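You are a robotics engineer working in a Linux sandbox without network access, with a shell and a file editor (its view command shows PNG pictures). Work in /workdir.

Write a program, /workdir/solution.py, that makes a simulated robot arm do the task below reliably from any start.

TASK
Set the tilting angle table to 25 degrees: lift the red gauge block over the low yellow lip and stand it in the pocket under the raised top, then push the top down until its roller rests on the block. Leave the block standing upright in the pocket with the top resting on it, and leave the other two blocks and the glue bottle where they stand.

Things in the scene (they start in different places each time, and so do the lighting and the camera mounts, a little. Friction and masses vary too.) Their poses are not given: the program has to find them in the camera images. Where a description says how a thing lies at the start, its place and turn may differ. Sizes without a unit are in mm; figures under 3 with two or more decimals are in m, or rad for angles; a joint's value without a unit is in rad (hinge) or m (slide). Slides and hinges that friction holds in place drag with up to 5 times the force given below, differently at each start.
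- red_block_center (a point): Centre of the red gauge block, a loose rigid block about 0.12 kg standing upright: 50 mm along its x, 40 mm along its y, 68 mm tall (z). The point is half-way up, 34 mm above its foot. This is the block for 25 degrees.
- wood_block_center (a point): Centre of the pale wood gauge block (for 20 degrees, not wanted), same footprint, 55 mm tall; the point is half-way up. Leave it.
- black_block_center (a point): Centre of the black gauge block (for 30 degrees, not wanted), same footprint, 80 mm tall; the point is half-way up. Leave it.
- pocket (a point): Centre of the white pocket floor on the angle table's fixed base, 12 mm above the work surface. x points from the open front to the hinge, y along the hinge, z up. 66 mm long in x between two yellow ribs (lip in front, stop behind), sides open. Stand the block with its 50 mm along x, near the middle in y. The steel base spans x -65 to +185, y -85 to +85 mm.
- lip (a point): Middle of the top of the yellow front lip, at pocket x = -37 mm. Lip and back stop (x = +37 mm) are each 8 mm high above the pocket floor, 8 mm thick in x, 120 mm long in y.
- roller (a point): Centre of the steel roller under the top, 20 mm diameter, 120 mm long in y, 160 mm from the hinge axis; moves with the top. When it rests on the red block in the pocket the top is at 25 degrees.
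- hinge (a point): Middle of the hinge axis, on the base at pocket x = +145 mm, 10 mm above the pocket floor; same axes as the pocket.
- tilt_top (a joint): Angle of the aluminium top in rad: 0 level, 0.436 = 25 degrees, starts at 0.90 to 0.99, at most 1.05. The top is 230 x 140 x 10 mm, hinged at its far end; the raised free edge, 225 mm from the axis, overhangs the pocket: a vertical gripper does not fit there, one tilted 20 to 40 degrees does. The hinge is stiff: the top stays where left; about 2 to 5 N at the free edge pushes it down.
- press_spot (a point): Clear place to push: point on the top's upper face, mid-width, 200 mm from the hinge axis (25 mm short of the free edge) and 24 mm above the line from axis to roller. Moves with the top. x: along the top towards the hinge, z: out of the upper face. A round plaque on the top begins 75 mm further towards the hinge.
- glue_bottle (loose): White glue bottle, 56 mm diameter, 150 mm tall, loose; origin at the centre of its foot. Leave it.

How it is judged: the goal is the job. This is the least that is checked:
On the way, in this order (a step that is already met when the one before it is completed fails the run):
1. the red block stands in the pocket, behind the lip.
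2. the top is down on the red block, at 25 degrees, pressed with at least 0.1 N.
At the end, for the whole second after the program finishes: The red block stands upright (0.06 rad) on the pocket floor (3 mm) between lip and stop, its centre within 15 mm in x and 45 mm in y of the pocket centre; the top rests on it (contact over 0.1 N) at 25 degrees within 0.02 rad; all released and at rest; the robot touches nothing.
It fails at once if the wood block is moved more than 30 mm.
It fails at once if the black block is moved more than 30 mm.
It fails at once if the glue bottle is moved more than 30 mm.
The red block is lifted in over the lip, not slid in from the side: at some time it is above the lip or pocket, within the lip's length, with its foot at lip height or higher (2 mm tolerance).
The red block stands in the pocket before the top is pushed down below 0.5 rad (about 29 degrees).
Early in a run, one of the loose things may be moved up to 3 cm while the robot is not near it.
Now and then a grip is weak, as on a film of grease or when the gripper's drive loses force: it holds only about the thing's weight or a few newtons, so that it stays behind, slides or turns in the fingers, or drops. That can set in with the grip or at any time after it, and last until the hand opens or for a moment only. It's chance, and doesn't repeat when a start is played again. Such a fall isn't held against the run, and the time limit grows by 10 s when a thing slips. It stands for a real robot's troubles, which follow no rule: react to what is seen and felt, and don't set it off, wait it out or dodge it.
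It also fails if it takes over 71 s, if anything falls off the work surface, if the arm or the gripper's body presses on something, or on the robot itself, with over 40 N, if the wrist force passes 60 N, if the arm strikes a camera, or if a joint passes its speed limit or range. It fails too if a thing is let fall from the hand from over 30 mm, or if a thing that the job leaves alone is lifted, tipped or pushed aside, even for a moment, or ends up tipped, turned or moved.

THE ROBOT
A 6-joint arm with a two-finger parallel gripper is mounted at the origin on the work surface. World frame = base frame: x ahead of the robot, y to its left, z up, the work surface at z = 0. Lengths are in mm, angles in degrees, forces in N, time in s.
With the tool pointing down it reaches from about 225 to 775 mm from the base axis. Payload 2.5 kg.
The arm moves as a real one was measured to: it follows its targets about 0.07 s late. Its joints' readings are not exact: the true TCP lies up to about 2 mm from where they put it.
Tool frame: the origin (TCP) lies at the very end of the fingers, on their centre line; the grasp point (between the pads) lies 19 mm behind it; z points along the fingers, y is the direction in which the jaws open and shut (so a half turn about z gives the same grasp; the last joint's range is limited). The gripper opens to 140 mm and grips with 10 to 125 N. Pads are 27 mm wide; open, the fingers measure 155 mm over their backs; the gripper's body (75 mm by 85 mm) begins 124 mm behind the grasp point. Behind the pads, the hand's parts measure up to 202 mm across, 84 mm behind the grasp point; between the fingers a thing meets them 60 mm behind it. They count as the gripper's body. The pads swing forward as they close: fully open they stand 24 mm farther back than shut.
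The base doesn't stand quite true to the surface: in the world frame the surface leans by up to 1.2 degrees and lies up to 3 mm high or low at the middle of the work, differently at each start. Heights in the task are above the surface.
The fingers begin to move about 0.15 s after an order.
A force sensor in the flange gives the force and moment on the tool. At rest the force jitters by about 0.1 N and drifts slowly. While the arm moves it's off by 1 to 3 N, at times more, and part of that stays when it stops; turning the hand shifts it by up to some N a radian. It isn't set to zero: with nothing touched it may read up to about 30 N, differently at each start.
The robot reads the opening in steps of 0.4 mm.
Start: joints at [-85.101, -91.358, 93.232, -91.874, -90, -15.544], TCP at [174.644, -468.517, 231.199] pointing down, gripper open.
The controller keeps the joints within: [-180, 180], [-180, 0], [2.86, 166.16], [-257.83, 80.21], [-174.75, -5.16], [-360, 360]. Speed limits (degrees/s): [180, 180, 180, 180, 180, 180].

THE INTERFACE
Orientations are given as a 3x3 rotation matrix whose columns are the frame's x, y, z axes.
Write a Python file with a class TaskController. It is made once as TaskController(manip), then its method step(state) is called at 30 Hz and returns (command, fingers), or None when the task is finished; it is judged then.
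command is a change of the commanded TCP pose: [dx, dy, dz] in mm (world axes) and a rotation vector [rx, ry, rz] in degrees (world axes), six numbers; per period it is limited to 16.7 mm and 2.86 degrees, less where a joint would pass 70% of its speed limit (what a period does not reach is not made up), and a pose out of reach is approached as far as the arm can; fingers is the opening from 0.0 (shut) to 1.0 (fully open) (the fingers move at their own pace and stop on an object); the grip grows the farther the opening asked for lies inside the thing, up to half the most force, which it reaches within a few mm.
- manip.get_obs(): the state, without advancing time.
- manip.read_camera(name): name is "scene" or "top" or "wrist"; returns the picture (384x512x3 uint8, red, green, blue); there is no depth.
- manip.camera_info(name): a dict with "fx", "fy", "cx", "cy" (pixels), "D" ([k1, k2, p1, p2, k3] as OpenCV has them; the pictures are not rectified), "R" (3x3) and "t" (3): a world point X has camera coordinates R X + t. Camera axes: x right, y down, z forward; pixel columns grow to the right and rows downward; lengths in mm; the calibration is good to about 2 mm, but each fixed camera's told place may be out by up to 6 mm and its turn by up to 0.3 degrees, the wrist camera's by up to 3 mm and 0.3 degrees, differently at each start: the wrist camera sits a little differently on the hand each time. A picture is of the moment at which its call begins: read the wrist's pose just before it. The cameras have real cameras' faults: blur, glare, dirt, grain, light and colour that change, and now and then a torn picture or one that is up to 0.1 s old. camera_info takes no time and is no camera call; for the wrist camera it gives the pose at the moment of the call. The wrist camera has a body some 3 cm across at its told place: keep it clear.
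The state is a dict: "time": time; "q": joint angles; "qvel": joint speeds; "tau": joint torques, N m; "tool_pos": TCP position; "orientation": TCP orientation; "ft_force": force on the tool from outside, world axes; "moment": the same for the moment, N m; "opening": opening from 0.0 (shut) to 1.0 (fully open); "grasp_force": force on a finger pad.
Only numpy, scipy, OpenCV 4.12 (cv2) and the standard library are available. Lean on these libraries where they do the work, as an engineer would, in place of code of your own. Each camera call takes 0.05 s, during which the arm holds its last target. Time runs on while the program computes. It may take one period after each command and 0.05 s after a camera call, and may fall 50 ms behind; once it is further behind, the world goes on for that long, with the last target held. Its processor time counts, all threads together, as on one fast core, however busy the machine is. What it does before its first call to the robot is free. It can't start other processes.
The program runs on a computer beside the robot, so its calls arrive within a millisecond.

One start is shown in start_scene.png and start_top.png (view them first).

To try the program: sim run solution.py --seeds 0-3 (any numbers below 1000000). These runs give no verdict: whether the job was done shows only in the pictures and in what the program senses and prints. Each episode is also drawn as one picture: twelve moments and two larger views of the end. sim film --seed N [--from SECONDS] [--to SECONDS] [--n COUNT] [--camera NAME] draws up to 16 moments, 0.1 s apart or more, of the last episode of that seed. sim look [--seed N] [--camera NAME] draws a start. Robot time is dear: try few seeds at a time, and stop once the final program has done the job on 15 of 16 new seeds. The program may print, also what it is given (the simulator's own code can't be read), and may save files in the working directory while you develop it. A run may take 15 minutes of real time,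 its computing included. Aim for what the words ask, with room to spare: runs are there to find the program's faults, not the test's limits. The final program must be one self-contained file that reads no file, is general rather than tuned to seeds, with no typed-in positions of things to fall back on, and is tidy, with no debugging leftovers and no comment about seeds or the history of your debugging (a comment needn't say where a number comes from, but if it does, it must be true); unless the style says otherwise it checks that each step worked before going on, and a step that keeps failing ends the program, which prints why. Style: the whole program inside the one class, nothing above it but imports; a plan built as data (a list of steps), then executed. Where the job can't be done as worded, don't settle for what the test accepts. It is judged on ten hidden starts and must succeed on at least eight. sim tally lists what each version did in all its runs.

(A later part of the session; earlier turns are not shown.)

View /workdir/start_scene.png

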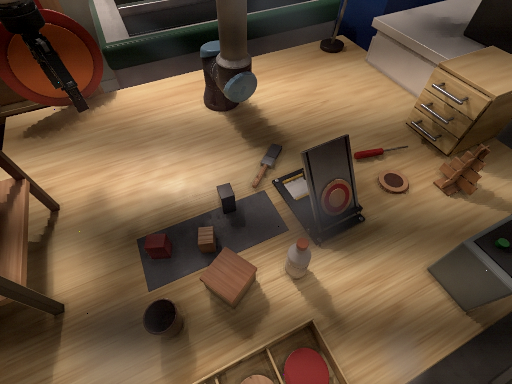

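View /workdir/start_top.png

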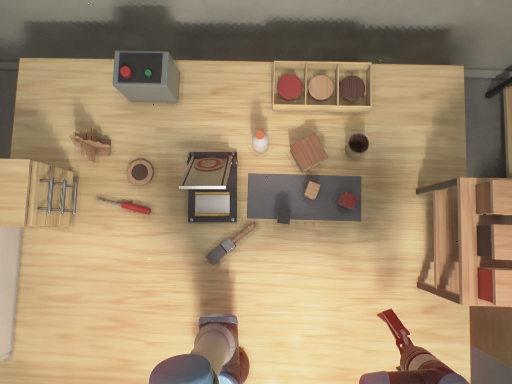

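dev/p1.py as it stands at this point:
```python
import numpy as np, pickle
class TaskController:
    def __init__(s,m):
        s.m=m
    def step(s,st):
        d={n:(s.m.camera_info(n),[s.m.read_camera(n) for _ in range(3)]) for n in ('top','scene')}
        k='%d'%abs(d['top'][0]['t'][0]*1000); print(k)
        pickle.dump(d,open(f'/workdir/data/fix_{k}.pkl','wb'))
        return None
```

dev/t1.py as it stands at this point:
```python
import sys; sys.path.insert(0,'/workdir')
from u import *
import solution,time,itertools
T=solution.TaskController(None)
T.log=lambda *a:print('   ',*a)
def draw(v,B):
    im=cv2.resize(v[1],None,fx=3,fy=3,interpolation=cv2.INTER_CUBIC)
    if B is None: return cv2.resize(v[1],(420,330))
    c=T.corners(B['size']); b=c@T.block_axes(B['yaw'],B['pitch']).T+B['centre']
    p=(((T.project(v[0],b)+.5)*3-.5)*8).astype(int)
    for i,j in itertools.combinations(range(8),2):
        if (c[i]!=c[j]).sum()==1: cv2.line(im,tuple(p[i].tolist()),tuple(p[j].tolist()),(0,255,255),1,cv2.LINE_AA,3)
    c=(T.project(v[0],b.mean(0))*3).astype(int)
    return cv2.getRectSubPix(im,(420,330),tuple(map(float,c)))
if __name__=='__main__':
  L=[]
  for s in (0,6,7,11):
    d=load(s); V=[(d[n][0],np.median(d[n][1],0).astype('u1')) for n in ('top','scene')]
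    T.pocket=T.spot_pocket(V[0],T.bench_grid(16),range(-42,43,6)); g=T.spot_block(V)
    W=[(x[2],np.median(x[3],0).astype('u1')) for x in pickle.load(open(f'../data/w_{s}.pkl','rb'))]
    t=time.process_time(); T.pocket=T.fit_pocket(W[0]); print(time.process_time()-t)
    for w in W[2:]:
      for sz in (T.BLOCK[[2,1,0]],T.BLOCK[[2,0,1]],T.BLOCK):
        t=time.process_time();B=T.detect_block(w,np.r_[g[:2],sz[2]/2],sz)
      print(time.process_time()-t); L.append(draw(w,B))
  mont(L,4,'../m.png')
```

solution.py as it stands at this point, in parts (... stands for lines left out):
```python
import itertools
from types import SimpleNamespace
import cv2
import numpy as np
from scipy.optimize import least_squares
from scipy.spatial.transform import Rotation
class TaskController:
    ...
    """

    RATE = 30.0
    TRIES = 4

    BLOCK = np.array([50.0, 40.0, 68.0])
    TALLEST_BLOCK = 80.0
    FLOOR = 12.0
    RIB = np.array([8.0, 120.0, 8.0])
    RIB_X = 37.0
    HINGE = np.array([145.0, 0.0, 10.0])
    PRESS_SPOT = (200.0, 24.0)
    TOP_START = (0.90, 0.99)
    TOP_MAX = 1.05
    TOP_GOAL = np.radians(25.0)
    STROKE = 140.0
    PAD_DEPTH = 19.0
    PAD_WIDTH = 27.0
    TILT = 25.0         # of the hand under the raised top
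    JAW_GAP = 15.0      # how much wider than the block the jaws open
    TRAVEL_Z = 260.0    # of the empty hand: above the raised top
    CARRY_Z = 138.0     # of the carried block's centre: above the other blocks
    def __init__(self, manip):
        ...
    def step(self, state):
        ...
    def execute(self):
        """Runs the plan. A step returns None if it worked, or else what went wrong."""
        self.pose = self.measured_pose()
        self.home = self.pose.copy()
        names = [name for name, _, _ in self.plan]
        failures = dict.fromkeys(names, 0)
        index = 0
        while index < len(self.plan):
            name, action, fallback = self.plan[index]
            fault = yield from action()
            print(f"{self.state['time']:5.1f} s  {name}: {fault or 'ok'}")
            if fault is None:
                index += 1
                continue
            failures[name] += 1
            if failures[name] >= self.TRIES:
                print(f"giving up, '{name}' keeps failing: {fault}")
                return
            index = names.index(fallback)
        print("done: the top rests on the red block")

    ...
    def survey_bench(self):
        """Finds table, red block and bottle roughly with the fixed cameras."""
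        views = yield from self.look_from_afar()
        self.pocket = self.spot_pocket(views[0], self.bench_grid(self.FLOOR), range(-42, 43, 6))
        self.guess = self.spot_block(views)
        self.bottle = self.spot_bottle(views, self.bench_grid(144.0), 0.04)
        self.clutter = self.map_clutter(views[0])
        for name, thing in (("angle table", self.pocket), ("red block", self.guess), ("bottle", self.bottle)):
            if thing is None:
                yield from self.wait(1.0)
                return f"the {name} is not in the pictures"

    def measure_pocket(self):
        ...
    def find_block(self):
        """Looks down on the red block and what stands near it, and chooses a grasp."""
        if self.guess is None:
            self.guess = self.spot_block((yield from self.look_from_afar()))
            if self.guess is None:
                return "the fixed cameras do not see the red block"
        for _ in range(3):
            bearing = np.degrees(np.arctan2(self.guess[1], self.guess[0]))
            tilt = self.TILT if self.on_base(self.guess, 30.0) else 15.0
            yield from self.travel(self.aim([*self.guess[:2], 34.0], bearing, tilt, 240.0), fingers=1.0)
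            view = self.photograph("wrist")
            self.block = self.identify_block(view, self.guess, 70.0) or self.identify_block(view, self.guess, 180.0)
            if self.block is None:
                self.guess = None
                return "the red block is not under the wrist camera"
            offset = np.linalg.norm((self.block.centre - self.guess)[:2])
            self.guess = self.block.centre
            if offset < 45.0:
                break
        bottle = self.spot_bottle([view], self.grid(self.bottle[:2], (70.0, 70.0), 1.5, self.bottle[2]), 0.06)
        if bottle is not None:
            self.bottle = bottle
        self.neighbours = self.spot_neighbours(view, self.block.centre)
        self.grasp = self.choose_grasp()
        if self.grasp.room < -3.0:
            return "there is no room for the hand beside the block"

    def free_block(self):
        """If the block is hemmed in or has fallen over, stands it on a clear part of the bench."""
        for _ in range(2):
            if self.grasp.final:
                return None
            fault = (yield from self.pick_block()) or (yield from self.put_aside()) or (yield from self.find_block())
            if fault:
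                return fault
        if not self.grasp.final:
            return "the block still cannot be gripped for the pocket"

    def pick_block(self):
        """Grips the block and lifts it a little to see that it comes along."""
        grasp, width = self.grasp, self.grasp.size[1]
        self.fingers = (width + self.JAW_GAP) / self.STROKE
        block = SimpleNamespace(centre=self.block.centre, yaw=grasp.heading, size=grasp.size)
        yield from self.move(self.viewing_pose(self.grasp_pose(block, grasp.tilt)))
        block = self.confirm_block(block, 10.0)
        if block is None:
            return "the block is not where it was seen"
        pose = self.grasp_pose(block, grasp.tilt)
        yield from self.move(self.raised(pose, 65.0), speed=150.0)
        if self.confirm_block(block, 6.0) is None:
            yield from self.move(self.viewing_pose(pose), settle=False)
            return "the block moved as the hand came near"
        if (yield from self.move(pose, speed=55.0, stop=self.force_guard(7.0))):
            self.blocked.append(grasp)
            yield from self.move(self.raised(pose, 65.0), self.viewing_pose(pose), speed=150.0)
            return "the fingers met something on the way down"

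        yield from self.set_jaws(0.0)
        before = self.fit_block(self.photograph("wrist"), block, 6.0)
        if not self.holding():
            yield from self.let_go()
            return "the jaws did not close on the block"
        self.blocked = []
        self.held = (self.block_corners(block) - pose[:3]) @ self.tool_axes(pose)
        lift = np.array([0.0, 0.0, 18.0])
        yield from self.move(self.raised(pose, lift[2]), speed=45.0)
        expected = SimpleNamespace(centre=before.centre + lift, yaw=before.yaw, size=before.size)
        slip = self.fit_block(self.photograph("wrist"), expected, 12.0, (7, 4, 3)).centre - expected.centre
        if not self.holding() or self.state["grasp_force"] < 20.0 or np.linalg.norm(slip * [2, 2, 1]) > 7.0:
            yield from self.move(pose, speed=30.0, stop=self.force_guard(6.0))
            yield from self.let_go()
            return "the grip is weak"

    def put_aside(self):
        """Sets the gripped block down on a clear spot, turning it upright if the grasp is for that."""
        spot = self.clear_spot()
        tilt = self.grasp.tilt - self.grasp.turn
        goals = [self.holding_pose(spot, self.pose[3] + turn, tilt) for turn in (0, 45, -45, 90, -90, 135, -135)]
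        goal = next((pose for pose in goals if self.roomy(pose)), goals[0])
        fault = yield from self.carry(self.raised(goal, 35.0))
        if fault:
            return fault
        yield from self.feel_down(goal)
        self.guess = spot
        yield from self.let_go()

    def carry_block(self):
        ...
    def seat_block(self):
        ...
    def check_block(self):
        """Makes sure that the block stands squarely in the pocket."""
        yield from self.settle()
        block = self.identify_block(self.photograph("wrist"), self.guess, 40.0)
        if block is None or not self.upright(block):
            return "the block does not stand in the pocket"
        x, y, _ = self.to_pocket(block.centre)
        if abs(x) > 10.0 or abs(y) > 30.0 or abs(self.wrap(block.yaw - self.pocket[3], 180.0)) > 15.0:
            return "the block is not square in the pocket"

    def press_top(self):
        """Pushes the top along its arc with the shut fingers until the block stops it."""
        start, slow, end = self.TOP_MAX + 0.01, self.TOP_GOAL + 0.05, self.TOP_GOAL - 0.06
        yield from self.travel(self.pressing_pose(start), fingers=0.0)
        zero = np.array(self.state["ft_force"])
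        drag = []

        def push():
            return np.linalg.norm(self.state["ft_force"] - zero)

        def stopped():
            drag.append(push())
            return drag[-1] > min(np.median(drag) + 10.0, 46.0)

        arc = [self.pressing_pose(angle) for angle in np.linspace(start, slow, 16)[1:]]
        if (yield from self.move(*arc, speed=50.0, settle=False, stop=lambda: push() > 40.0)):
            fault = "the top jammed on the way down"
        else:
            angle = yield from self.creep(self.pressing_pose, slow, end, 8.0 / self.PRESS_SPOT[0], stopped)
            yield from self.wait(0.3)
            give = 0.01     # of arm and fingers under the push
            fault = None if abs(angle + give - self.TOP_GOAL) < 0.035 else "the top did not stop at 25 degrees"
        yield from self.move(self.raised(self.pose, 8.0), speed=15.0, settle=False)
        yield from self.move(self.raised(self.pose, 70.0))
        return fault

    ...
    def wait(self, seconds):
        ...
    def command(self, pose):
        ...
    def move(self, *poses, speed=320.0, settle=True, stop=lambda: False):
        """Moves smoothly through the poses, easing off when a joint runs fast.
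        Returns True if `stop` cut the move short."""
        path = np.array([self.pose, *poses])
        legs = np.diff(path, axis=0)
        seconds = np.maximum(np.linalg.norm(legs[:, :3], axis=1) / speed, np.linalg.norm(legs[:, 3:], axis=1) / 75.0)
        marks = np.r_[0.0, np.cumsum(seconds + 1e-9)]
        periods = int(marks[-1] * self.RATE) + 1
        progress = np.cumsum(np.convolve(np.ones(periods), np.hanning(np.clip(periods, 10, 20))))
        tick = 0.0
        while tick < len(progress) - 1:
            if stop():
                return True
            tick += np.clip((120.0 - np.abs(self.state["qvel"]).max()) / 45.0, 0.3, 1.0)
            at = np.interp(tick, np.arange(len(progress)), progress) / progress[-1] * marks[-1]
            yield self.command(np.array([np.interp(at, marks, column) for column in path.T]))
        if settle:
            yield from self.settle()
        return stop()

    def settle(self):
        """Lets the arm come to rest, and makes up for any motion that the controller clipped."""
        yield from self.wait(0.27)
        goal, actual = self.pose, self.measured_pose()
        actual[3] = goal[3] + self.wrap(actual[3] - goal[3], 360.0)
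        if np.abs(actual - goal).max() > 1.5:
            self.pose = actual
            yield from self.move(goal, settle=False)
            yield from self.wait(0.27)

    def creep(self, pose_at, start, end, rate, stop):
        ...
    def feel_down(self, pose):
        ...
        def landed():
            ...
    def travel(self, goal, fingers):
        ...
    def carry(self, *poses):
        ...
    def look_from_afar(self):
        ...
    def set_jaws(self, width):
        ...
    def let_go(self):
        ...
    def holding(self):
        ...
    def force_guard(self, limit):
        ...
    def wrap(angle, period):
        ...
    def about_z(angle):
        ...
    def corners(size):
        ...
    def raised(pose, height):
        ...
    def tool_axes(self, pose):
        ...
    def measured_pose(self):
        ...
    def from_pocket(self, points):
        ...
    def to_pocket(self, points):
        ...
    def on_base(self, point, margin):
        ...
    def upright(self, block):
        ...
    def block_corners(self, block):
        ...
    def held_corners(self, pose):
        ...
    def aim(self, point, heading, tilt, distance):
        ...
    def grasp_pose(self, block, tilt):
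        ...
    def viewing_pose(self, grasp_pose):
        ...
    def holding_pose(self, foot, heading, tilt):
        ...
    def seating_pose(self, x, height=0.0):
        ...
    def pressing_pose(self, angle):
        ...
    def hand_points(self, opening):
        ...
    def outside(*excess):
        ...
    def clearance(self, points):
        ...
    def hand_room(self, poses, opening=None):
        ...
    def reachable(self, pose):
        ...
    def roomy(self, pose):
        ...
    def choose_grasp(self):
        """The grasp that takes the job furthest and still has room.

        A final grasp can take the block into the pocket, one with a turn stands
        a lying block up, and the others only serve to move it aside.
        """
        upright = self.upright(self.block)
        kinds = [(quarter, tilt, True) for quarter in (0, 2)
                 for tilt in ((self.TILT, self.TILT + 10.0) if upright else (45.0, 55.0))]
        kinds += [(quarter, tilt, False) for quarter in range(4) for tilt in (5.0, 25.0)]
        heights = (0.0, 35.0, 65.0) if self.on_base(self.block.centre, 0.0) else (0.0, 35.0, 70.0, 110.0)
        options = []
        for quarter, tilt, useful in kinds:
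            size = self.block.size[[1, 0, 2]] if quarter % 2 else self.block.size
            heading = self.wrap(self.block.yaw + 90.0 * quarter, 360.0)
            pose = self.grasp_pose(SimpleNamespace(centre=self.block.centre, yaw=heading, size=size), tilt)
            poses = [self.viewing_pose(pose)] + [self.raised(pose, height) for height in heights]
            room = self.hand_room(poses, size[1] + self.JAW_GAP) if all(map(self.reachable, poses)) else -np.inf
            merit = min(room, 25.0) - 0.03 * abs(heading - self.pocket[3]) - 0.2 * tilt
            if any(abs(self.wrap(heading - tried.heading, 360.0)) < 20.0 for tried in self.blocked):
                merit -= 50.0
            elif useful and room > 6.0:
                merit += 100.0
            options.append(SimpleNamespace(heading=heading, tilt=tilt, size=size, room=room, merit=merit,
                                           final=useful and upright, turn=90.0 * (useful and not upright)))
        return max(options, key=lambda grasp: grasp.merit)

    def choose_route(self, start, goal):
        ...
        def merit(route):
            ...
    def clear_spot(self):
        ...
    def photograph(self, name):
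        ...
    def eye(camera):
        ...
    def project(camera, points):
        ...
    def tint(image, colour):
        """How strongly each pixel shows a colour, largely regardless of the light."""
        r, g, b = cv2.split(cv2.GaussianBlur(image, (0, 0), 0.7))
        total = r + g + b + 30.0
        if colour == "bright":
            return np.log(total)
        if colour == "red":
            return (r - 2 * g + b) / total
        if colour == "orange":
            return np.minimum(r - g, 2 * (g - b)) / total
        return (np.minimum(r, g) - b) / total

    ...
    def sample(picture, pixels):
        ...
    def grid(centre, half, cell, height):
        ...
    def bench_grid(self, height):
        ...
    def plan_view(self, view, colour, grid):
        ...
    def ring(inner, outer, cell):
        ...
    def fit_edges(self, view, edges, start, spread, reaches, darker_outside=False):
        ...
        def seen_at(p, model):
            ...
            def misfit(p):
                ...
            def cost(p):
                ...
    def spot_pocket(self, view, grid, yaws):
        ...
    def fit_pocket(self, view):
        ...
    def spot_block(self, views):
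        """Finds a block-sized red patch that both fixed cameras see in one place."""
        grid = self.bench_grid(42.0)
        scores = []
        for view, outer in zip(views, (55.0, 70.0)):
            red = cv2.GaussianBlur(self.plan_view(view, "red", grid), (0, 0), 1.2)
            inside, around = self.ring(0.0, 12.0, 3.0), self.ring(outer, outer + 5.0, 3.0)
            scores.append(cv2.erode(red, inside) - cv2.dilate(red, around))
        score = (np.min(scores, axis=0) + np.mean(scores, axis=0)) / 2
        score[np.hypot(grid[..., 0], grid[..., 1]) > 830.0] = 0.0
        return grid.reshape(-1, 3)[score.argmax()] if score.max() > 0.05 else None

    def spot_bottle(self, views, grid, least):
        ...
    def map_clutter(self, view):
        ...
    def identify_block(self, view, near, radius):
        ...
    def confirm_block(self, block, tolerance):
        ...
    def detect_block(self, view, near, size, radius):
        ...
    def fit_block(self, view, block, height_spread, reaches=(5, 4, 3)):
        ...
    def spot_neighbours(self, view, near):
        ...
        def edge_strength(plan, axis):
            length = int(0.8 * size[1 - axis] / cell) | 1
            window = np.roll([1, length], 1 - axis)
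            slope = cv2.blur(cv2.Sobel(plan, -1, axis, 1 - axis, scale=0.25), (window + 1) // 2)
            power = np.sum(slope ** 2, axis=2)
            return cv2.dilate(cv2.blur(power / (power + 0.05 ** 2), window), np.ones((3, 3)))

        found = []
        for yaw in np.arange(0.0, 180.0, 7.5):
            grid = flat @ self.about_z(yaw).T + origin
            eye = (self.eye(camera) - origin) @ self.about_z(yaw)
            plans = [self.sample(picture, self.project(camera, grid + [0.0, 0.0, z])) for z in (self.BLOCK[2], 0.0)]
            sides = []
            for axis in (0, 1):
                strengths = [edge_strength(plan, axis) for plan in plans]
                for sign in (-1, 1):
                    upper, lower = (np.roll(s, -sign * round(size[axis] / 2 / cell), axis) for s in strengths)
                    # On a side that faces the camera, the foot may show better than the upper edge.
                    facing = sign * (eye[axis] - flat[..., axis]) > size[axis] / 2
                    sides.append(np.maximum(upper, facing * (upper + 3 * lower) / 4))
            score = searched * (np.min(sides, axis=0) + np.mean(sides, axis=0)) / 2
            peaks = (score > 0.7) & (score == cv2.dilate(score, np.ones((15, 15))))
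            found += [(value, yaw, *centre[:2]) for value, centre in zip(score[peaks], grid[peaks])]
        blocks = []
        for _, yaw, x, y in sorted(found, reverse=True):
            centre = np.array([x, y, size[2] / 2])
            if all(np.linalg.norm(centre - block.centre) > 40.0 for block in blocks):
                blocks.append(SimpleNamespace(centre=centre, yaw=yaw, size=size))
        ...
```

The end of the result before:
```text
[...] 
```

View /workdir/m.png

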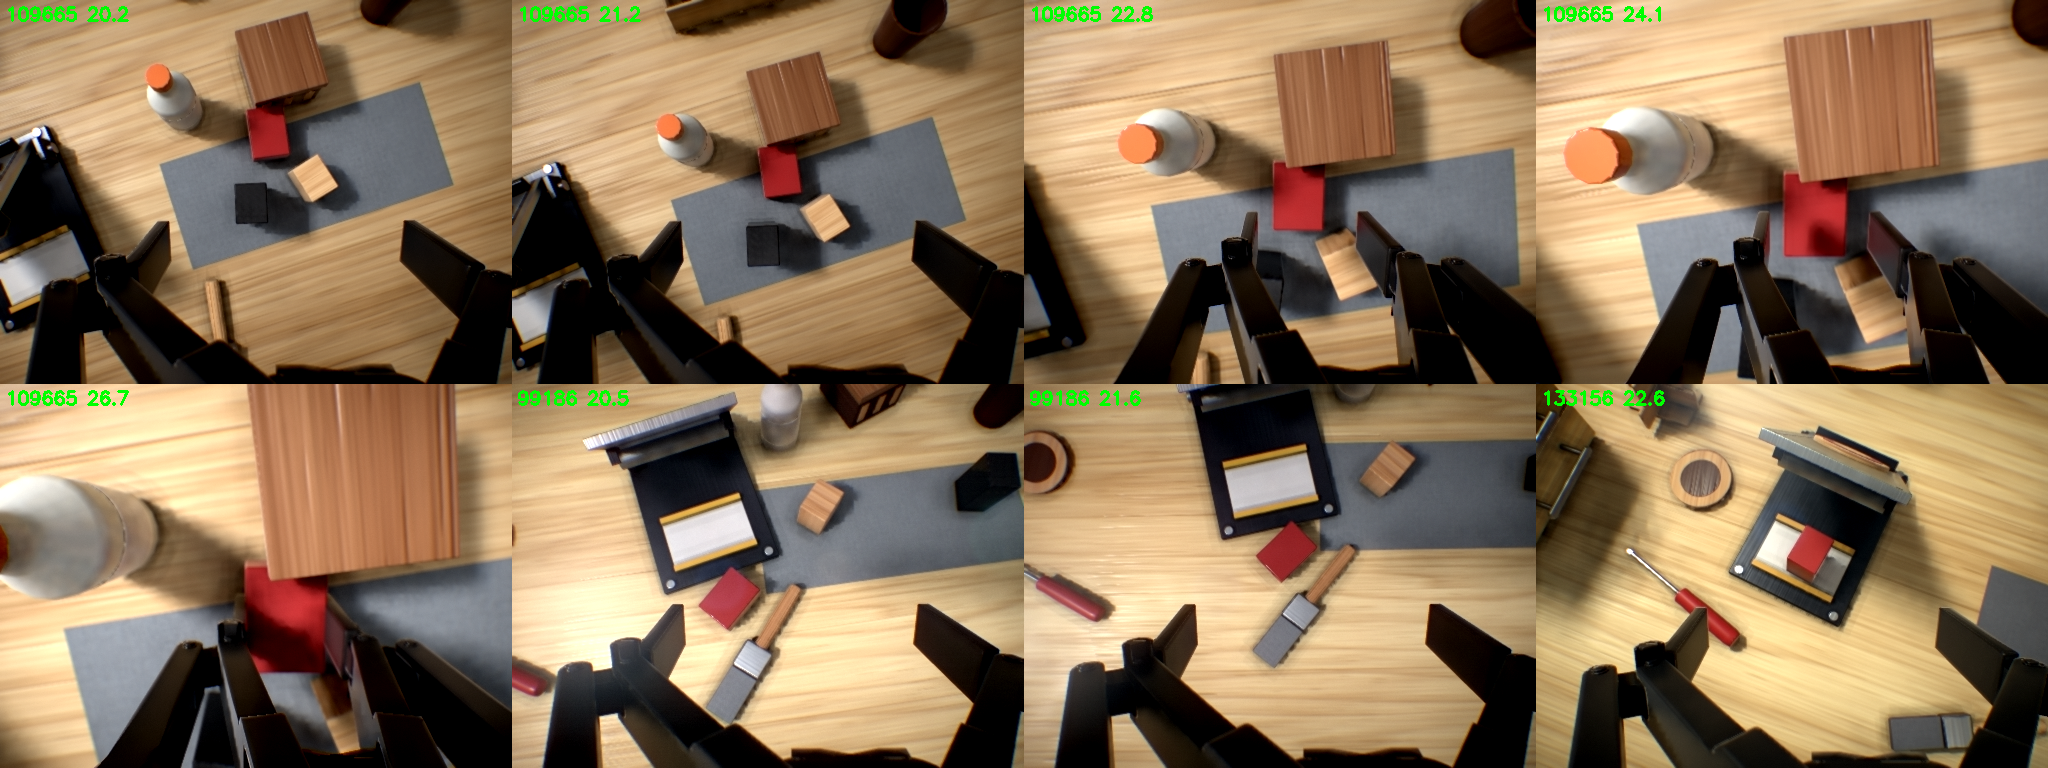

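```bash
cd /workdir; python3 - <<'E'
s=open('solution.py').read()
def rep(a,b):
    global s
    assert s.count(a)==1,(s.count(a),a); s=s.replace(a,b)
rep("np.hanning(np.clip(periods, 10, 20))))","ramp))")
rep("""        progress = np.cumsum""","""        ramp = np.sin(np.linspace(0.0, np.pi, np.clip(periods, 9, 15))[1:-1])
        progress = np.cumsum""")
rep("tick = 0.0","tick = -1.0")
rep("np.interp(tick, np.arange(len(progress)), progress)","np.interp(tick, np.arange(-1, len(progress)), np.r_[0.0, progress])")
rep("/ 75.0)","/ 80.0)")
rep("(120.0 - np.abs(self.state[\"qvel\"]).max()) / 45.0","(125.0 - np.abs(self.state[\"qvel\"]).max()) / 35.0")
rep("""        yield from self.wait(0.27)
        goal""","""        yield from self.wait(0.23)
        goal""")
rep("            yield from self.wait(0.27)","            yield from self.wait(0.23)")
rep("speed=55.0","speed=65.0")
rep("""            fault = (yield from self.pick_block()) or (yield from self.put_aside()) or (yield from self.find_block())
            if fault:
                return fault
""","""            fault = (yield from self.pick_block()) or (yield from self.put_aside())
            if fault:
                return fault
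            self.grasp = self.choose_grasp()
""")
rep("""        self.guess = spot
        yield from self.let_go()
""","""        size = self.grasp.size[::-1] if self.grasp.turn else self.grasp.size
        self.block = SimpleNamespace(centre=spot + [0.0, 0.0, size[2] / 2], yaw=goal[3], size=size)
        if size[1] > size[0]:
            self.block.yaw, self.block.size = goal[3] + 90.0, size[[1, 0, 2]]
        self.guess = spot
        yield from self.let_go()
""")
rep("""        if not self.holding() or self.state["grasp_force"] < 20.0 or np.linalg.norm(slip * [2, 2, 1]) > 7.0:
""","""        slipped = grasp.final and np.linalg.norm(slip * [2, 2, 1]) > 7.0
        if slipped or not self.holding() or self.state["grasp_force"] < 20.0:
""")
rep("""            merit = min(room, 25.0) - 0.03 * abs(heading - self.pocket[3]) - 0.2 * tilt
""","""            swing = abs(heading - self.pose[3]) + abs(heading - self.pocket[3])
            merit = min(room, 25.0) - 0.02 * swing - 0.2 * tilt
""")
rep("""            if all(np.linalg.norm(centre - block.centre) > 40.0 for block in blocks):
""","""            new = all(np.linalg.norm(centre - block.centre) > 40.0 for block in blocks)
            if new and not self.on_base(centre, 15.0):
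""")
rep("""(yield from self.move(*arc, speed=50.0""","""(yield from self.move(*arc, speed=55.0""")
open('solution.py','w').write(s)
E
f='cut -c1-160'; python3 dev/mk.py 2.0; sim run dev/run.py --seeds 3,9 2>&1 | $f | grep -v -E "confirm|neigh|fit_p" | tail -130;  python3 dev/mk.py 4.2; sim run dev/run.py --seeds 2 2>&1 | $f | tail -60
```

```text
seed 3: stopped at 71.00 s: out of time (71.0 s, 1.52 s of it while the program computed)
  peaks (forces smoothed over 0.04 s; joint_speed as a share of its limit): {'wrist_N': 20.24, 'joint_speed': 0.62}
  printed:
    key 109665
      0.0 s  survey bench: ok
      5.5 s  measure pocket: ok
           identify_block centre=[ 637.7 -325.1   33.5] yaw=108.5 size=[50. 40. 68.] quality=1.65
           choose_grasp heading=-71.5 tilt=25.0 size=[50. 40. 68.] room=39.53 merit=117.56 final=1.0 turn=0.0
      7.0 s  find block: ok
      7.0 s  free block: ok
           slip [-0.3  0.2 -1.8] 0.76
     13.4 s  pick block: ok
           route room 48
     17.1 s  carry block: the block fell out of the hand
           identify_block centre=[ 643.8 -221.5   19.7] yaw=173.52 size=[68. 50. 40.] quality=2.09
           identify_block centre=[ 643.5 -221.7   20.5] yaw=171.6 size=[68. 50. 40.] quality=1.96
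           choose_grasp heading=-8.4 tilt=5.0 size=[68. 50. 40.] room=18.7 merit=17.18 final=0.0 turn=0.0
     19.2 s  find block: ok
           slip [ 2.2 -0.1  0.1] 0.5
           clear_spot [ 403. -195.    0.]
           route room 54
           creep 10.0
           creep -6.714
           choose_grasp heading=-6.75 tilt=45.0 size=[68. 50. 40.] room=103.67 merit=115.73 final=0.0 turn=90.0
           slip [-0.2  0.3 -0.7] 0.58
           clear_spot [ 394. -195.    0.]
           route room 110
           creep 10.0
           creep -0.714
           choose_grasp heading=39.2 tilt=25.0 size=[50. 40. 68.] room=110.07 merit=117.55 final=1.0 turn=0.0
     46.5 s  free block: ok
           slip [ 0.3 -0.  -3.6] 0.79
     53.2 s  pick block: ok
           route room 68
     58.0 s  carry block: ok
           creep 10.0
           creep 3.571
           creep 10.929
           creep 10.0
           creep 3.571
           creep 10.0
           creep 3.571
     65.9 s  seat block: ok
           identify_block centre=[568.5 154.   45.6] yaw=7.03 size=[50. 40. 68.] quality=1.43
     66.2 s  check block: ok
seed 9: ran (70.08 s, 1.67 s of it while the program computed)
  peaks (forces smoothed over 0.04 s; joint_speed as a share of its limit): {'wrist_N': 17.94, 'joint_speed': 0.62}
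  printed:
    key 99186
      0.0 s  survey bench: ok
      5.2 s  measure pocket: ok
           identify_block centre=[ 560.7 -211.5   33.4] yaw=74.43 size=[50. 40. 68.] quality=1.72
           choose_grasp heading=74.43 tilt=25.0 size=[50. 40. 68.] room=33.03 merit=116.82 final=1.0 turn=0.0
      6.3 s  find block: ok
      6.3 s  free block: ok
           slip [-0.   0.4 -1.8] 0.76
     13.3 s  pick block: ok
           route room 52
     17.0 s  carry block: the block fell out of the hand
           identify_block centre=[491.4  -6.1  34.1] yaw=156.22 size=[50. 40. 68.] quality=1.24
           identify_block centre=[489.8   0.8  19.4] yaw=149.14 size=[68. 50. 40.] quality=2.13
           choose_grasp heading=-30.86 tilt=5.0 size=[68. 50. 40.] room=17.44 merit=14.99 final=0.0 turn=0.0
     19.5 s  find block: ok
           slip [-0.5 -0.2 -0.2] 0.86
           clear_spot [412. 144.   0.]
           route room 57
           creep 10.0
           creep -1.571
           choose_grasp heading=-31.2 tilt=45.0 size=[68. 50. 40.] room=83.46 merit=115.14 final=0.0 turn=90.0
           slip [-0.4  0.1 -0.3] 0.75
           clear_spot [412. 153.   0.]
           route room 52
           creep 10.0
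           creep 0.143
           choose_grasp heading=-76.29 tilt=25.0 size=[50. 40. 68.] room=114.0 merit=116.44 final=1.0 turn=0.0
     45.9 s  free block: ok
           slip [-0.3 -0.  -0.2] 0.79
     52.6 s  pick block: ok
           route room 68
     57.0 s  carry block: ok
           creep 10.0
           creep -3.286
     60.6 s  seat block: ok
           identify_block centre=[597.4  20.2  45. ] yaw=12.57 size=[50. 40. 68.] quality=1.55
     60.8 s  check block: ok
           creep 0.425
     68.8 s  press top: ok
    done: the top rests on the red block
seed 3 drawn, picture: /workdir/pics/film_48_3.png
seed 9 drawn, picture: /workdir/pics/film_48_9.png
2 run
seed 2: ran (63.51 s, 2.24 s of it while the program computed)
  peaks (forces smoothed over 0.04 s; joint_speed as a share of its limit): {'wrist_N': 16.15, 'joint_speed': 0.56}
  printed:
    key 133156
      0.0 s  survey bench: ok
           fit_pocket [567.5 210.9  15.8  -6.1]
      5.7 s  measure pocket: ok
           identify_block centre=[584.9 -33.   33.3] yaw=37.17 size=[50. 40. 68.] quality=1.63
           spot_neighbours []
           choose_grasp heading=37.17 tilt=25.0 size=[50. 40. 68.] room=105.23 merit=118.3 final=1.0 turn=0.0
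      6.8 s  find block: ok
      6.8 s  free block: ok
           confirm_block centre=[585.5 -34.7  33. ] yaw=36.87 size=[50. 40. 68.] quality=1.54
           confirm_block centre=[586.1 -34.5  30.9] yaw=36.87 size=[50. 40. 68.] quality=1.62
           slip [ -0.5  -0.1 -18.3] 0.89
     15.9 s  pick block: the grip is weak
           identify_block centre=[584.9 -33.2  33.2] yaw=36.56 size=[50. 40. 68.] quality=1.64
           spot_neighbours []
           choose_grasp heading=36.56 tilt=25.0 size=[50. 40. 68.] room=106.37 merit=118.35 final=1.0 turn=0.0
     17.8 s  find block: ok
     17.8 s  free block: ok
           confirm_block centre=[585.5 -35.   32.9] yaw=36.39 size=[50. 40. 68.] quality=1.53
           confirm_block centre=[586.1 -34.7  30.9] yaw=36.25 size=[50. 40. 68.] quality=1.62
           slip [-0.1  0.1 -1.5] 0.88
     24.1 s  pick block: ok
           route room 69
     28.7 s  carry block: ok
     30.1 s  seat block: the block fell out of the hand
           identify_block centre=[563.2 219.9  49.5] yaw=-7.06 size=[50. 40. 68.] quality=1.68
           spot_neighbours []
           choose_grasp heading=-7.06 tilt=25.0 size=[50. 40. 68.] room=25.57 merit=119.43 final=1.0 turn=0.0
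     31.4 s  find block: ok
     31.4 s  free block: ok
           confirm_block centre=[561.5 222.6  49.8] yaw=-4.55 size=[50. 40. 68.] quality=1.41
           confirm_block centre=[561.8 222.4  48.8] yaw=-5.13 size=[50. 40. 68.] quality=1.58
           slip [1.7 0.5 7.1] 0.51
     40.2 s  pick block: the grip is weak
           identify_block centre=[563.1 220.   49.1] yaw=-6.14 size=[50. 40. 68.] quality=1.62
           spot_neighbours []
           choose_grasp heading=-6.14 tilt=25.0 size=[50. 40. 68.] room=26.38 merit=119.45 final=1.0 turn=0.0
     41.7 s  find block: ok
     41.7 s  free block: ok
           confirm_block centre=[561.7 222.6  49.2] yaw=-5.17 size=[50. 40. 68.] quality=1.5
           confirm_block centre=[561.9 222.5  48.3] yaw=-5.35 size=[50. 40. 68.] quality=1.58
           slip [1.3 0.9 4.7] 0.43
     47.7 s  pick block: ok
           route room 69
     50.7 s  carry block: ok
           creep 10.0
           creep -1.143
     54.1 s  seat block: ok
           identify_block centre=[568.3 210.9  48.1] yaw=-5.98 size=[50. 40. 68.] quality=1.56
     54.3 s  check block: ok
           creep 0.429
     62.2 s  press top: ok
    done: the top rests on the red block
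seed 2 drawn, picture: /workdir/pics/film_49_2.png
1 run
```

```bash
cd /workdir; sim run dev/p1.py --seeds 16-47 | grep -E "^    [0-9]" >> data/keys.txt; cd dev; cat > t7.py <<'E'
from t1 import *
L=[]
for s in range(16,48):
    d=load(s); V=[(d[n][0],np.median(d[n][1],0).astype('f')) for n in ('top','scene')]
    P=T.spot_pocket(V[0],T.bench_grid(12),range(-42,43,6)); g=T.spot_block(V); b=T.spot_bottle(V,T.bench_grid(144),.04)
    grid=T.bench_grid(42.); sc=[]
    for view,outer in zip(V,(55.,70.)):
        red=cv2.GaussianBlur(T.plan_view(view,'red',grid),(0,0),1.2); sc.append(cv2.erode(red,T.ring(0,12,3))-cv2.dilate(red,T.ring(outer,outer+5,3)))
    S=(np.min(sc,0)+np.mean(sc,0))/2; S[np.hypot(grid[...,0],grid[...,1])>830]=0; m=S.max(); S[np.linalg.norm(grid-g,axis=2)<60]=0
    lv=max([l for l in np.arange(.02,.16,.01) if T.spot_bottle(V,T.bench_grid(144),l) is not None],default=0)
    print(s,P,g,'%.2f %.2f'%(m,S.max()),b,'%.2f'%lv)
    im=V[0][1].astype('u1')
    for p in (P[:3],g,b): cv2.circle(im,tuple(T.project(V[0][0],p).astype(int)),12,(0,255,0),1)
    L.append(im[105:275,135:390])
mont(L,6,'../m.png')
E
python3 t7.py
```

View /workdir/m.png

```text
16 [586.   0.  12.   0.] [ 697. -141.   42.] 0.14 0.01 [ 778. -168.  144.] 0.08
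17 [595. 114.  12.   0.] [ 496. -405.   42.] 0.17 0.03 [ 685. -177.  144.] 0.11
18 [520. 210.  12.  -6.] [502. -63.  42.] 0.14 0.02 [763. -96. 144.] 0.11
19 [616.  66.  12.  -6.] [ 664. -135.   42.] 0.12 0.07 [ 781. -141.  144.] 0.10
20 [592.  30.  12.   6.] [ 571. -444.   42.] 0.11 0.03 [745. -99. 144.] 0.11
21 [568. 243.  12.  -6.] [ 619. -306.   42.] 0.19 0.01 [ 721. -111.  144.] 0.05
22 [538.   9.  12.   6.] [ 640. -234.   42.] 0.20 0.07 [ 715. -114.  144.] 0.10
23 [592.  69.  12.  -6.] [ 547. -336.   42.] 0.17 0.08 [ 745. -396.  144.] 0.10
24 [556. 204.  12.   6.] [487. -42.  42.] 0.24 0.00 [ 727. -108.  144.] 0.11
25 [472.  90.  12.   0.] [ 559. -219.   42.] 0.18 0.01 [ 733. -135.  144.] 0.09
26 [556.  -6.  12.  12.] [ 481. -222.   42.] 0.07 0.01 [ 748. -126.  144.] 0.10
27 [514. 213.  12.   0.] [ 589. -195.   42.] 0.20 0.05 [739. -99. 144.] 0.10
28 [589.  99.  12.  -6.] [ 502. -138.   42.] 0.21 0.04 [ 697. -102.  144.] 0.11
29 [472. 123.  12.   0.] [433. -63.  42.] 0.25 0.00 [ 679. -117.  144.] 0.08
30 [511. 216.  12.   6.] [520. -57.  42.] 0.20 0.04 [ 700. -108.  144.] 0.11
31 [631. -39.  12.   6.] [ 595. -306.   42.] 0.16 0.03 [ 826. -222.  144.] 0.07
32 [499. 246.  12.   0.] [ 586. -417.   42.] 0.21 0.00 [ 700. -108.  144.] 0.10
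33 [508.  81.  12.   0.] [ 610. -321.   42.] 0.23 0.04 [ 703. -135.  144.] 0.12
34 [538. 174.  12.   6.] [ 595. -138.   42.] 0.25 0.01 [ 700. -102.  144.] 0.10
35 [568.  33.  12.  18.] [ 517. -360.   42.] 0.13 0.03 [ 709. -111.  144.] 0.10
36 [508.  42.  12.   0.] [ 517. -282.   42.] 0.26 0.05 [772. -75. 144.] 0.08
37 [598.  69.  12.  12.] [ 538. -300.   42.] 0.21 0.02 [ 748. -108.  144.] 0.11
38 [583.  93.  12.   6.] [ 574. -261.   42.] 0.19 0.02 [ 700. -141.  144.] 0.08
39 [529. 237.  12.   0.] [ 655. -201.   42.] 0.18 0.05 [ 766. -147.  144.] 0.10
40 [583.  99.  12.  -6.] [547. -84.  42.] 0.22 0.02 [ 748. -114.  144.] 0.08
41 [643. 156.  12.  12.] [610. -27.  42.] 0.16 0.01 [ 733. -141.  144.] 0.06
42 [586. 156.  12.  12.] [547. -87.  42.] 0.20 0.01 [745. -93. 144.] 0.09
43 [580.  51.  12.  12.] [ 514. -150.   42.] 0.17 0.04 [ 739. -114.  144.] 0.09
44 [553. 159.  12.  18.] [ 595. -231.   42.] 0.11 0.00 [709. -99. 144.] 0.08
45 [556.   3.  12.  12.] [ 580. -423.   42.] 0.19 0.09 [ 754. -132.  144.] 0.09
46 [631.  -6.  12.   6.] [ 508. -207.   42.] 0.11 0.03 [ 766. -144.  144.] 0.12
47 [619. 138.  12.  -6.] [ 481. -282.   42.] 0.25 0.01 [ 769. -108.  144.] 0.10
```

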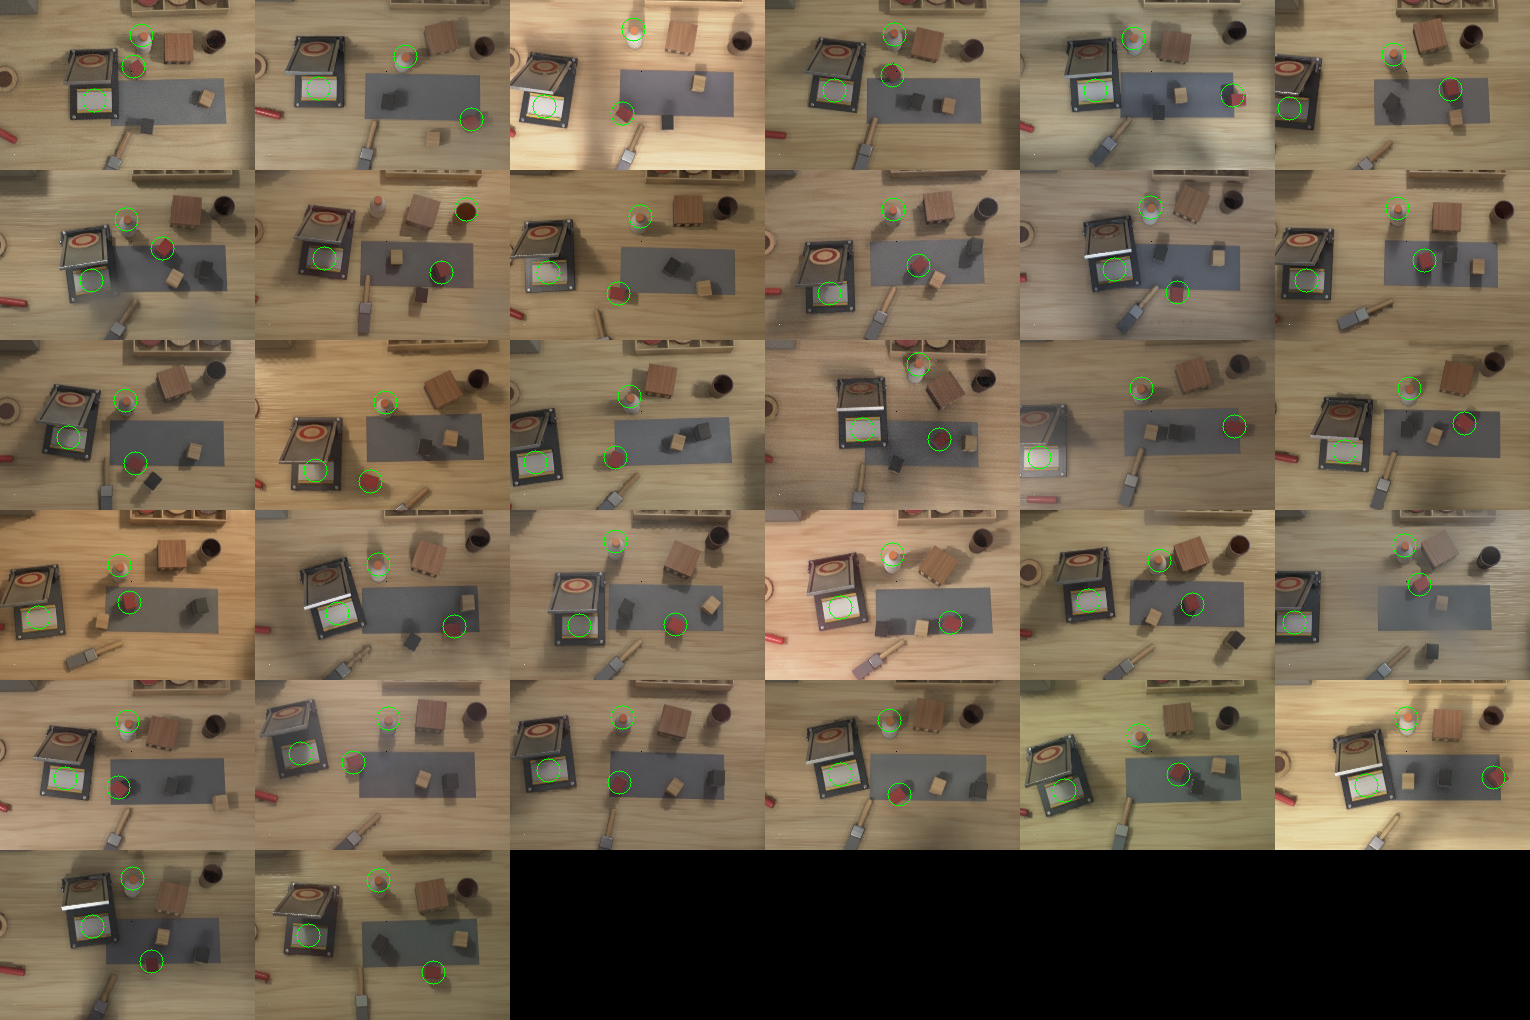

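```bash
cd /workdir/dev; cat > t8.py <<'E'
from t1 import *
D=[]
for s in range(48):
    d=load(s); V=[(d[n][0],np.median(d[n][1],0).astype('f')) for n in ('top','scene')]; D.append(V)
def two(S,grid):
    g=grid.reshape(-1,3)[S.argmax()]; m=S.max(); S=S.copy(); S[np.linalg.norm(grid-g,axis=2)<60]=0; return g,m,S.max()
G=[T.spot_block(V) for V in D]
for k in (0,0.25,0.5,1.):
    def tint(im,c):
        r,g,b=cv2.split(cv2.GaussianBlur(im,(0,0),.7)); t=r+g+b; t=(t+30+k*t.mean())/(1+k)
        return (r-2*g+b)/t if c=='red' else np.minimum(r-g,2*(g-b))/t
    T.tint=tint; R=[];B=[]
    for V,g0 in zip(D,G):
        grid=T.bench_grid(42.); sc=[]
        for view,outer in zip(V,(55.,70.)):
            red=cv2.GaussianBlur(T.plan_view(view,'red',grid),(0,0),1.2); sc.append(cv2.erode(red,T.ring(0,12,3))-cv2.dilate(red,T.ring(outer,outer+5,3)))
        S=(np.min(sc,0)+np.mean(sc,0))/2; S[np.hypot(grid[...,0],grid[...,1])>830]=0; g,m,m2=two(S,grid); R.append((np.linalg.norm(g-g0),m,m2))
        grid=T.bench_grid(144.); cap,ar=T.ring(0,14,3),T.ring(22,34,3); K=np.pad(cap/cap.sum(),(len(ar)-len(cap))//2)-ar/ar.sum()
        sc=[cv2.filter2D(T.plan_view(v,'orange',grid),-1,K) for v in V]; g,m,m2=two((np.min(sc,0)+np.mean(sc,0))/2,grid); B.append((g[1],m,m2))
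    R=np.array(R);B=np.array(B)
    print(k,'red moved',R[:,0].max().round(),'low',np.sort(R[:,1])[:3],'ratio',np.sort(R[:,2]/R[:,1])[-4:],'| cap y',B[:,0].min(),B[:,0].max(),np.sort(B[:,1])[:3],np.sort(B[:,2]/B[:,1])[-5:],np.argsort(B[:,2]/B[:,1])[-5:])
E
python3 t8.py
```

```text
0 red moved 0.0 low [0.07 0.11 0.11] ratio [0.41 0.48 0.49 0.59] | cap y -396.0 -69.0 [0.05 0.07 0.08] [0.52 0.55 0.62 0.67 0.92] [41 38 45 21 23]
0.25 red moved 8.0 low [0.07 0.1  0.11] ratio [0.38 0.51 0.6  0.61] | cap y -222.0 -69.0 [0.05 0.07 0.08] [0.42 0.5  0.51 0.65 0.78] [20 41 45 21 23]
0.5 red moved 13.0 low [0.07 0.1  0.11] ratio [0.37 0.53 0.6  0.66] | cap y -222.0 -69.0 [0.05 0.07 0.08] [0.41 0.45 0.49 0.63 0.63] [ 7 45 41 23 21]
1.0 red moved 13.0 low [0.08 0.1  0.1 ] ratio [0.35 0.54 0.65 0.72] | cap y -222.0 -69.0 [0.06 0.08 0.08] [0.4  0.43 0.49 0.49 0.61] [36  7 41 23 21]
```

```bash
cd /workdir; python3 - <<'E'
s=open('solution.py').read()
def rep(a,b):
    global s
    assert s.count(a)==1,(s.count(a),a); s=s.replace(a,b)
rep("""            return np.minimum(r - g, 2 * (g - b)) / total
""","""            return np.minimum(r - g, 2 * (g - b)) * 2 / (total + total.mean())     # discounts dark places
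""")
rep("self.bench_grid(144.0), 0.04)","self.bench_grid(self.CAP_Z), 0.03)")
rep("(70.0, 70.0), 1.5, self.bottle[2]), 0.06)","(70.0, 70.0), 1.5, self.CAP_Z), 0.05)")
rep("    FLOOR = 12.0\n","    CAP_Z = 144.0\n    FLOOR = 12.0\n")
rep("score.max() > 0.05 else","score.max() > 0.03 else")
rep("""        slipped = grasp.final and np.linalg.norm(slip * [2, 2, 1]) > 7.0
""","""        slipped = grasp.final and (np.linalg.norm(slip[:2]) > 3.5 or slip[2] < -7.0)
""")
rep("""        if abs(x) > 10.0 or abs(y) > 30.0 or abs(self.wrap(block.yaw - self.pocket[3], 180.0)) > 15.0:
""","""        turned = self.wrap(block.yaw - self.pocket[3], 180.0)
        self.say(f"the block stands at x {x:.1f}, y {y:.1f} mm in the pocket, turned {turned:.1f} degrees")
        if abs(x) > 10.0 or abs(y) > 30.0 or abs(turned) > 15.0:
""")
rep("""            give = 0.01     # of arm and fingers under the push
            fault = None if abs(angle + give - self.TOP_GOAL) < 0.035 else "the top did not stop at 25 degrees"
""","""            angle += 0.01       # arm and fingers give a little under the push
            self.say(f"the top is at about {np.degrees(angle):.1f} degrees, pushed with {push():.0f} N")
            fault = None if abs(angle - self.TOP_GOAL) < 0.035 else "the top did not stop at 25 degrees"
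""")
rep("""            print(f"{self.state['time']:5.1f} s  {name}: {fault or 'ok'}")""","""            self.say(f"{name}: {fault or 'ok'}")""")
rep("""print(f"giving up""","""self.say(f"giving up""")
rep("""        print("done: the top rests on the red block")
""","""        self.say("done: the top rests on the red block")

    def say(self, text):
        print(f"{self.state['time']:5.1f} s  {text}")
""")
open('solution.py','w').write(s)
E
python3 dev/mk.py; sim run dev/run.py --seeds 16,19,26,29 2>&1 | cut -c1-170 | tail -130
```

```text
seed 16: ran (29.79 s, 0.94 s of it while the program computed)
  peaks (forces smoothed over 0.04 s; joint_speed as a share of its limit): {'wrist_N': 15.47, 'joint_speed': 0.62}
  printed:
    key 89872
      0.0 s  survey bench: ok
           fit_pocket [585.4   7.5  14.8   0.7]
      5.1 s  measure pocket: ok
           identify_block centre=[ 680. -161.   34.] yaw=33.29 size=[50. 40. 68.] quality=1.55
           spot_neighbours []
           choose_grasp heading=33.29 tilt=25.0 size=[50. 40. 68.] room=34.59 merit=118.45 final=1.0 turn=0.0
      5.8 s  find block: ok
      5.8 s  free block: ok
           confirm_block centre=[ 680.1 -163.2   33.8] yaw=32.61 size=[50. 40. 68.] quality=1.55
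           confirm_block centre=[ 680.4 -163.2   32.9] yaw=32.58 size=[50. 40. 68.] quality=1.51
           slip [-0.2 -0.  -0.4] 0.79
     12.2 s  pick block: ok
           route room 52
     16.6 s  carry block: ok
           creep 10.0
           creep -5.0
     20.3 s  seat block: ok
           identify_block centre=[585.6   9.2  46.5] yaw=0.97 size=[50. 40. 68.] quality=1.53
     20.6 s  the block stands at x 0.2, y 1.7 mm in the pocket, turned 0.2 degrees
     20.6 s  check block: ok
           creep 0.428
     26.9 s  the top is at about 25.1 degrees, pushed with 16 N
     28.5 s  press top: ok
     28.5 s  done: the top rests on the red block
seed 19: ran (29.86 s, 0.94 s of it while the program computed)
  peaks (forces smoothed over 0.04 s; joint_speed as a share of its limit): {'wrist_N': 14.96, 'joint_speed': 0.62}
  printed:
    key 123293
      0.0 s  survey bench: ok
           fit_pocket [610.5  63.4  14.3  -6.9]
      5.3 s  measure pocket: ok
           identify_block centre=[ 689.9 -124.7   34.2] yaw=33.25 size=[50. 40. 68.] quality=1.58
           spot_neighbours []
           choose_grasp heading=33.25 tilt=25.0 size=[50. 40. 68.] room=27.48 merit=118.3 final=1.0 turn=0.0
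      6.1 s  find block: ok
      6.1 s  free block: ok
           confirm_block centre=[ 688.1 -125.8   34.2] yaw=33.17 size=[50. 40. 68.] quality=1.45
           confirm_block centre=[ 688.6 -125.8   32.6] yaw=33.04 size=[50. 40. 68.] quality=1.56
           slip [-0.3  0.2 -0.5] 0.74
     12.4 s  pick block: ok
           route room 58
     16.9 s  carry block: ok
           creep 10.0
           creep -1.571
     20.3 s  seat block: ok
           identify_block centre=[612.1  65.6  46.9] yaw=171.1 size=[50. 40. 68.] quality=1.58
     20.5 s  the block stands at x 1.4, y 2.4 mm in the pocket, turned -2.0 degrees
     20.5 s  check block: ok
           creep 0.423
     26.9 s  the top is at about 24.8 degrees, pushed with 15 N
     28.6 s  press top: ok
     28.6 s  done: the top rests on the red block
seed 26: ran (29.11 s, 0.92 s of it while the program computed)
  peaks (forces smoothed over 0.04 s; joint_speed as a share of its limit): {'wrist_N': 15.56, 'joint_speed': 0.57}
  printed:
    key 116769
      0.0 s  survey bench: ok
           fit_pocket [558.3  -3.8  10.1  10. ]
      5.0 s  measure pocket: ok
           identify_block centre=[ 497.9 -204.1   33.3] yaw=-3.74 size=[50. 40. 68.] quality=1.58
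           spot_neighbours []
           choose_grasp heading=-3.74 tilt=25.0 size=[50. 40. 68.] room=117.41 merit=119.3 final=1.0 turn=0.0
      6.2 s  find block: ok
      6.2 s  free block: ok
           confirm_block centre=[ 497.1 -205.6   32.2] yaw=-3.83 size=[50. 40. 68.] quality=1.59
           confirm_block centre=[ 497.7 -205.9   30.9] yaw=-3.65 size=[50. 40. 68.] quality=1.58
           slip [-0.3  0.1 -1.8] 0.86
     12.2 s  pick block: ok
           route room 68
     16.3 s  carry block: ok
           creep 10.0
           creep -2.0
     19.8 s  seat block: ok
           identify_block centre=[558.6  -1.9  42.8] yaw=9.63 size=[50. 40. 68.] quality=1.44
     20.0 s  the block stands at x 0.6, y 1.9 mm in the pocket, turned -0.4 degrees
     20.0 s  check block: ok
           creep 0.432
     26.2 s  the top is at about 25.3 degrees, pushed with 16 N
     27.8 s  press top: ok
     27.8 s  done: the top rests on the red block
seed 29: ran (30.9 s, 0.95 s of it while the program computed)
  peaks (forces smoothed over 0.04 s; joint_speed as a share of its limit): {'wrist_N': 16.18, 'joint_speed': 0.63}
  printed:
    key 82554
      0.0 s  survey bench: ok
           fit_pocket [470.8 124.3  11.   -1. ]
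      5.2 s  measure pocket: ok
           identify_block centre=[424.5 -31.2  33.2] yaw=71.6 size=[50. 40. 68.] quality=1.57
           spot_neighbours []
           choose_grasp heading=71.6 tilt=25.0 size=[50. 40. 68.] room=82.06 merit=116.95 final=1.0 turn=0.0
      6.0 s  find block: ok
      6.0 s  free block: ok
           confirm_block centre=[425.9 -34.7  31.8] yaw=72.12 size=[50. 40. 68.] quality=1.55
           confirm_block centre=[426.1 -34.7  30.6] yaw=71.8 size=[50. 40. 68.] quality=1.6
           slip [-0.2  0.  -0.7] 0.82
     12.8 s  pick block: ok
           route room 52
     17.5 s  carry block: ok
           creep 10.0
           creep -4.571
     21.2 s  seat block: ok
           identify_block centre=[470.  126.2  43.1] yaw=1.72 size=[50. 40. 68.] quality=1.48
     21.4 s  the block stands at x -0.8, y 1.9 mm in the pocket, turned 2.7 degrees
     21.4 s  check block: ok
           creep 0.419
     28.0 s  the top is at about 24.6 degrees, pushed with 16 N
     29.6 s  press top: ok
     29.6 s  done: the top rests on the red block
seed 16 drawn, picture: /workdir/pics/film_85_16.png
seed 19 drawn, picture: /workdir/pics/film_85_19.png
seed 26 drawn, picture: /workdir/pics/film_85_26.png
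seed 29 drawn, picture: /workdir/pics/film_85_29.png
4 run
```

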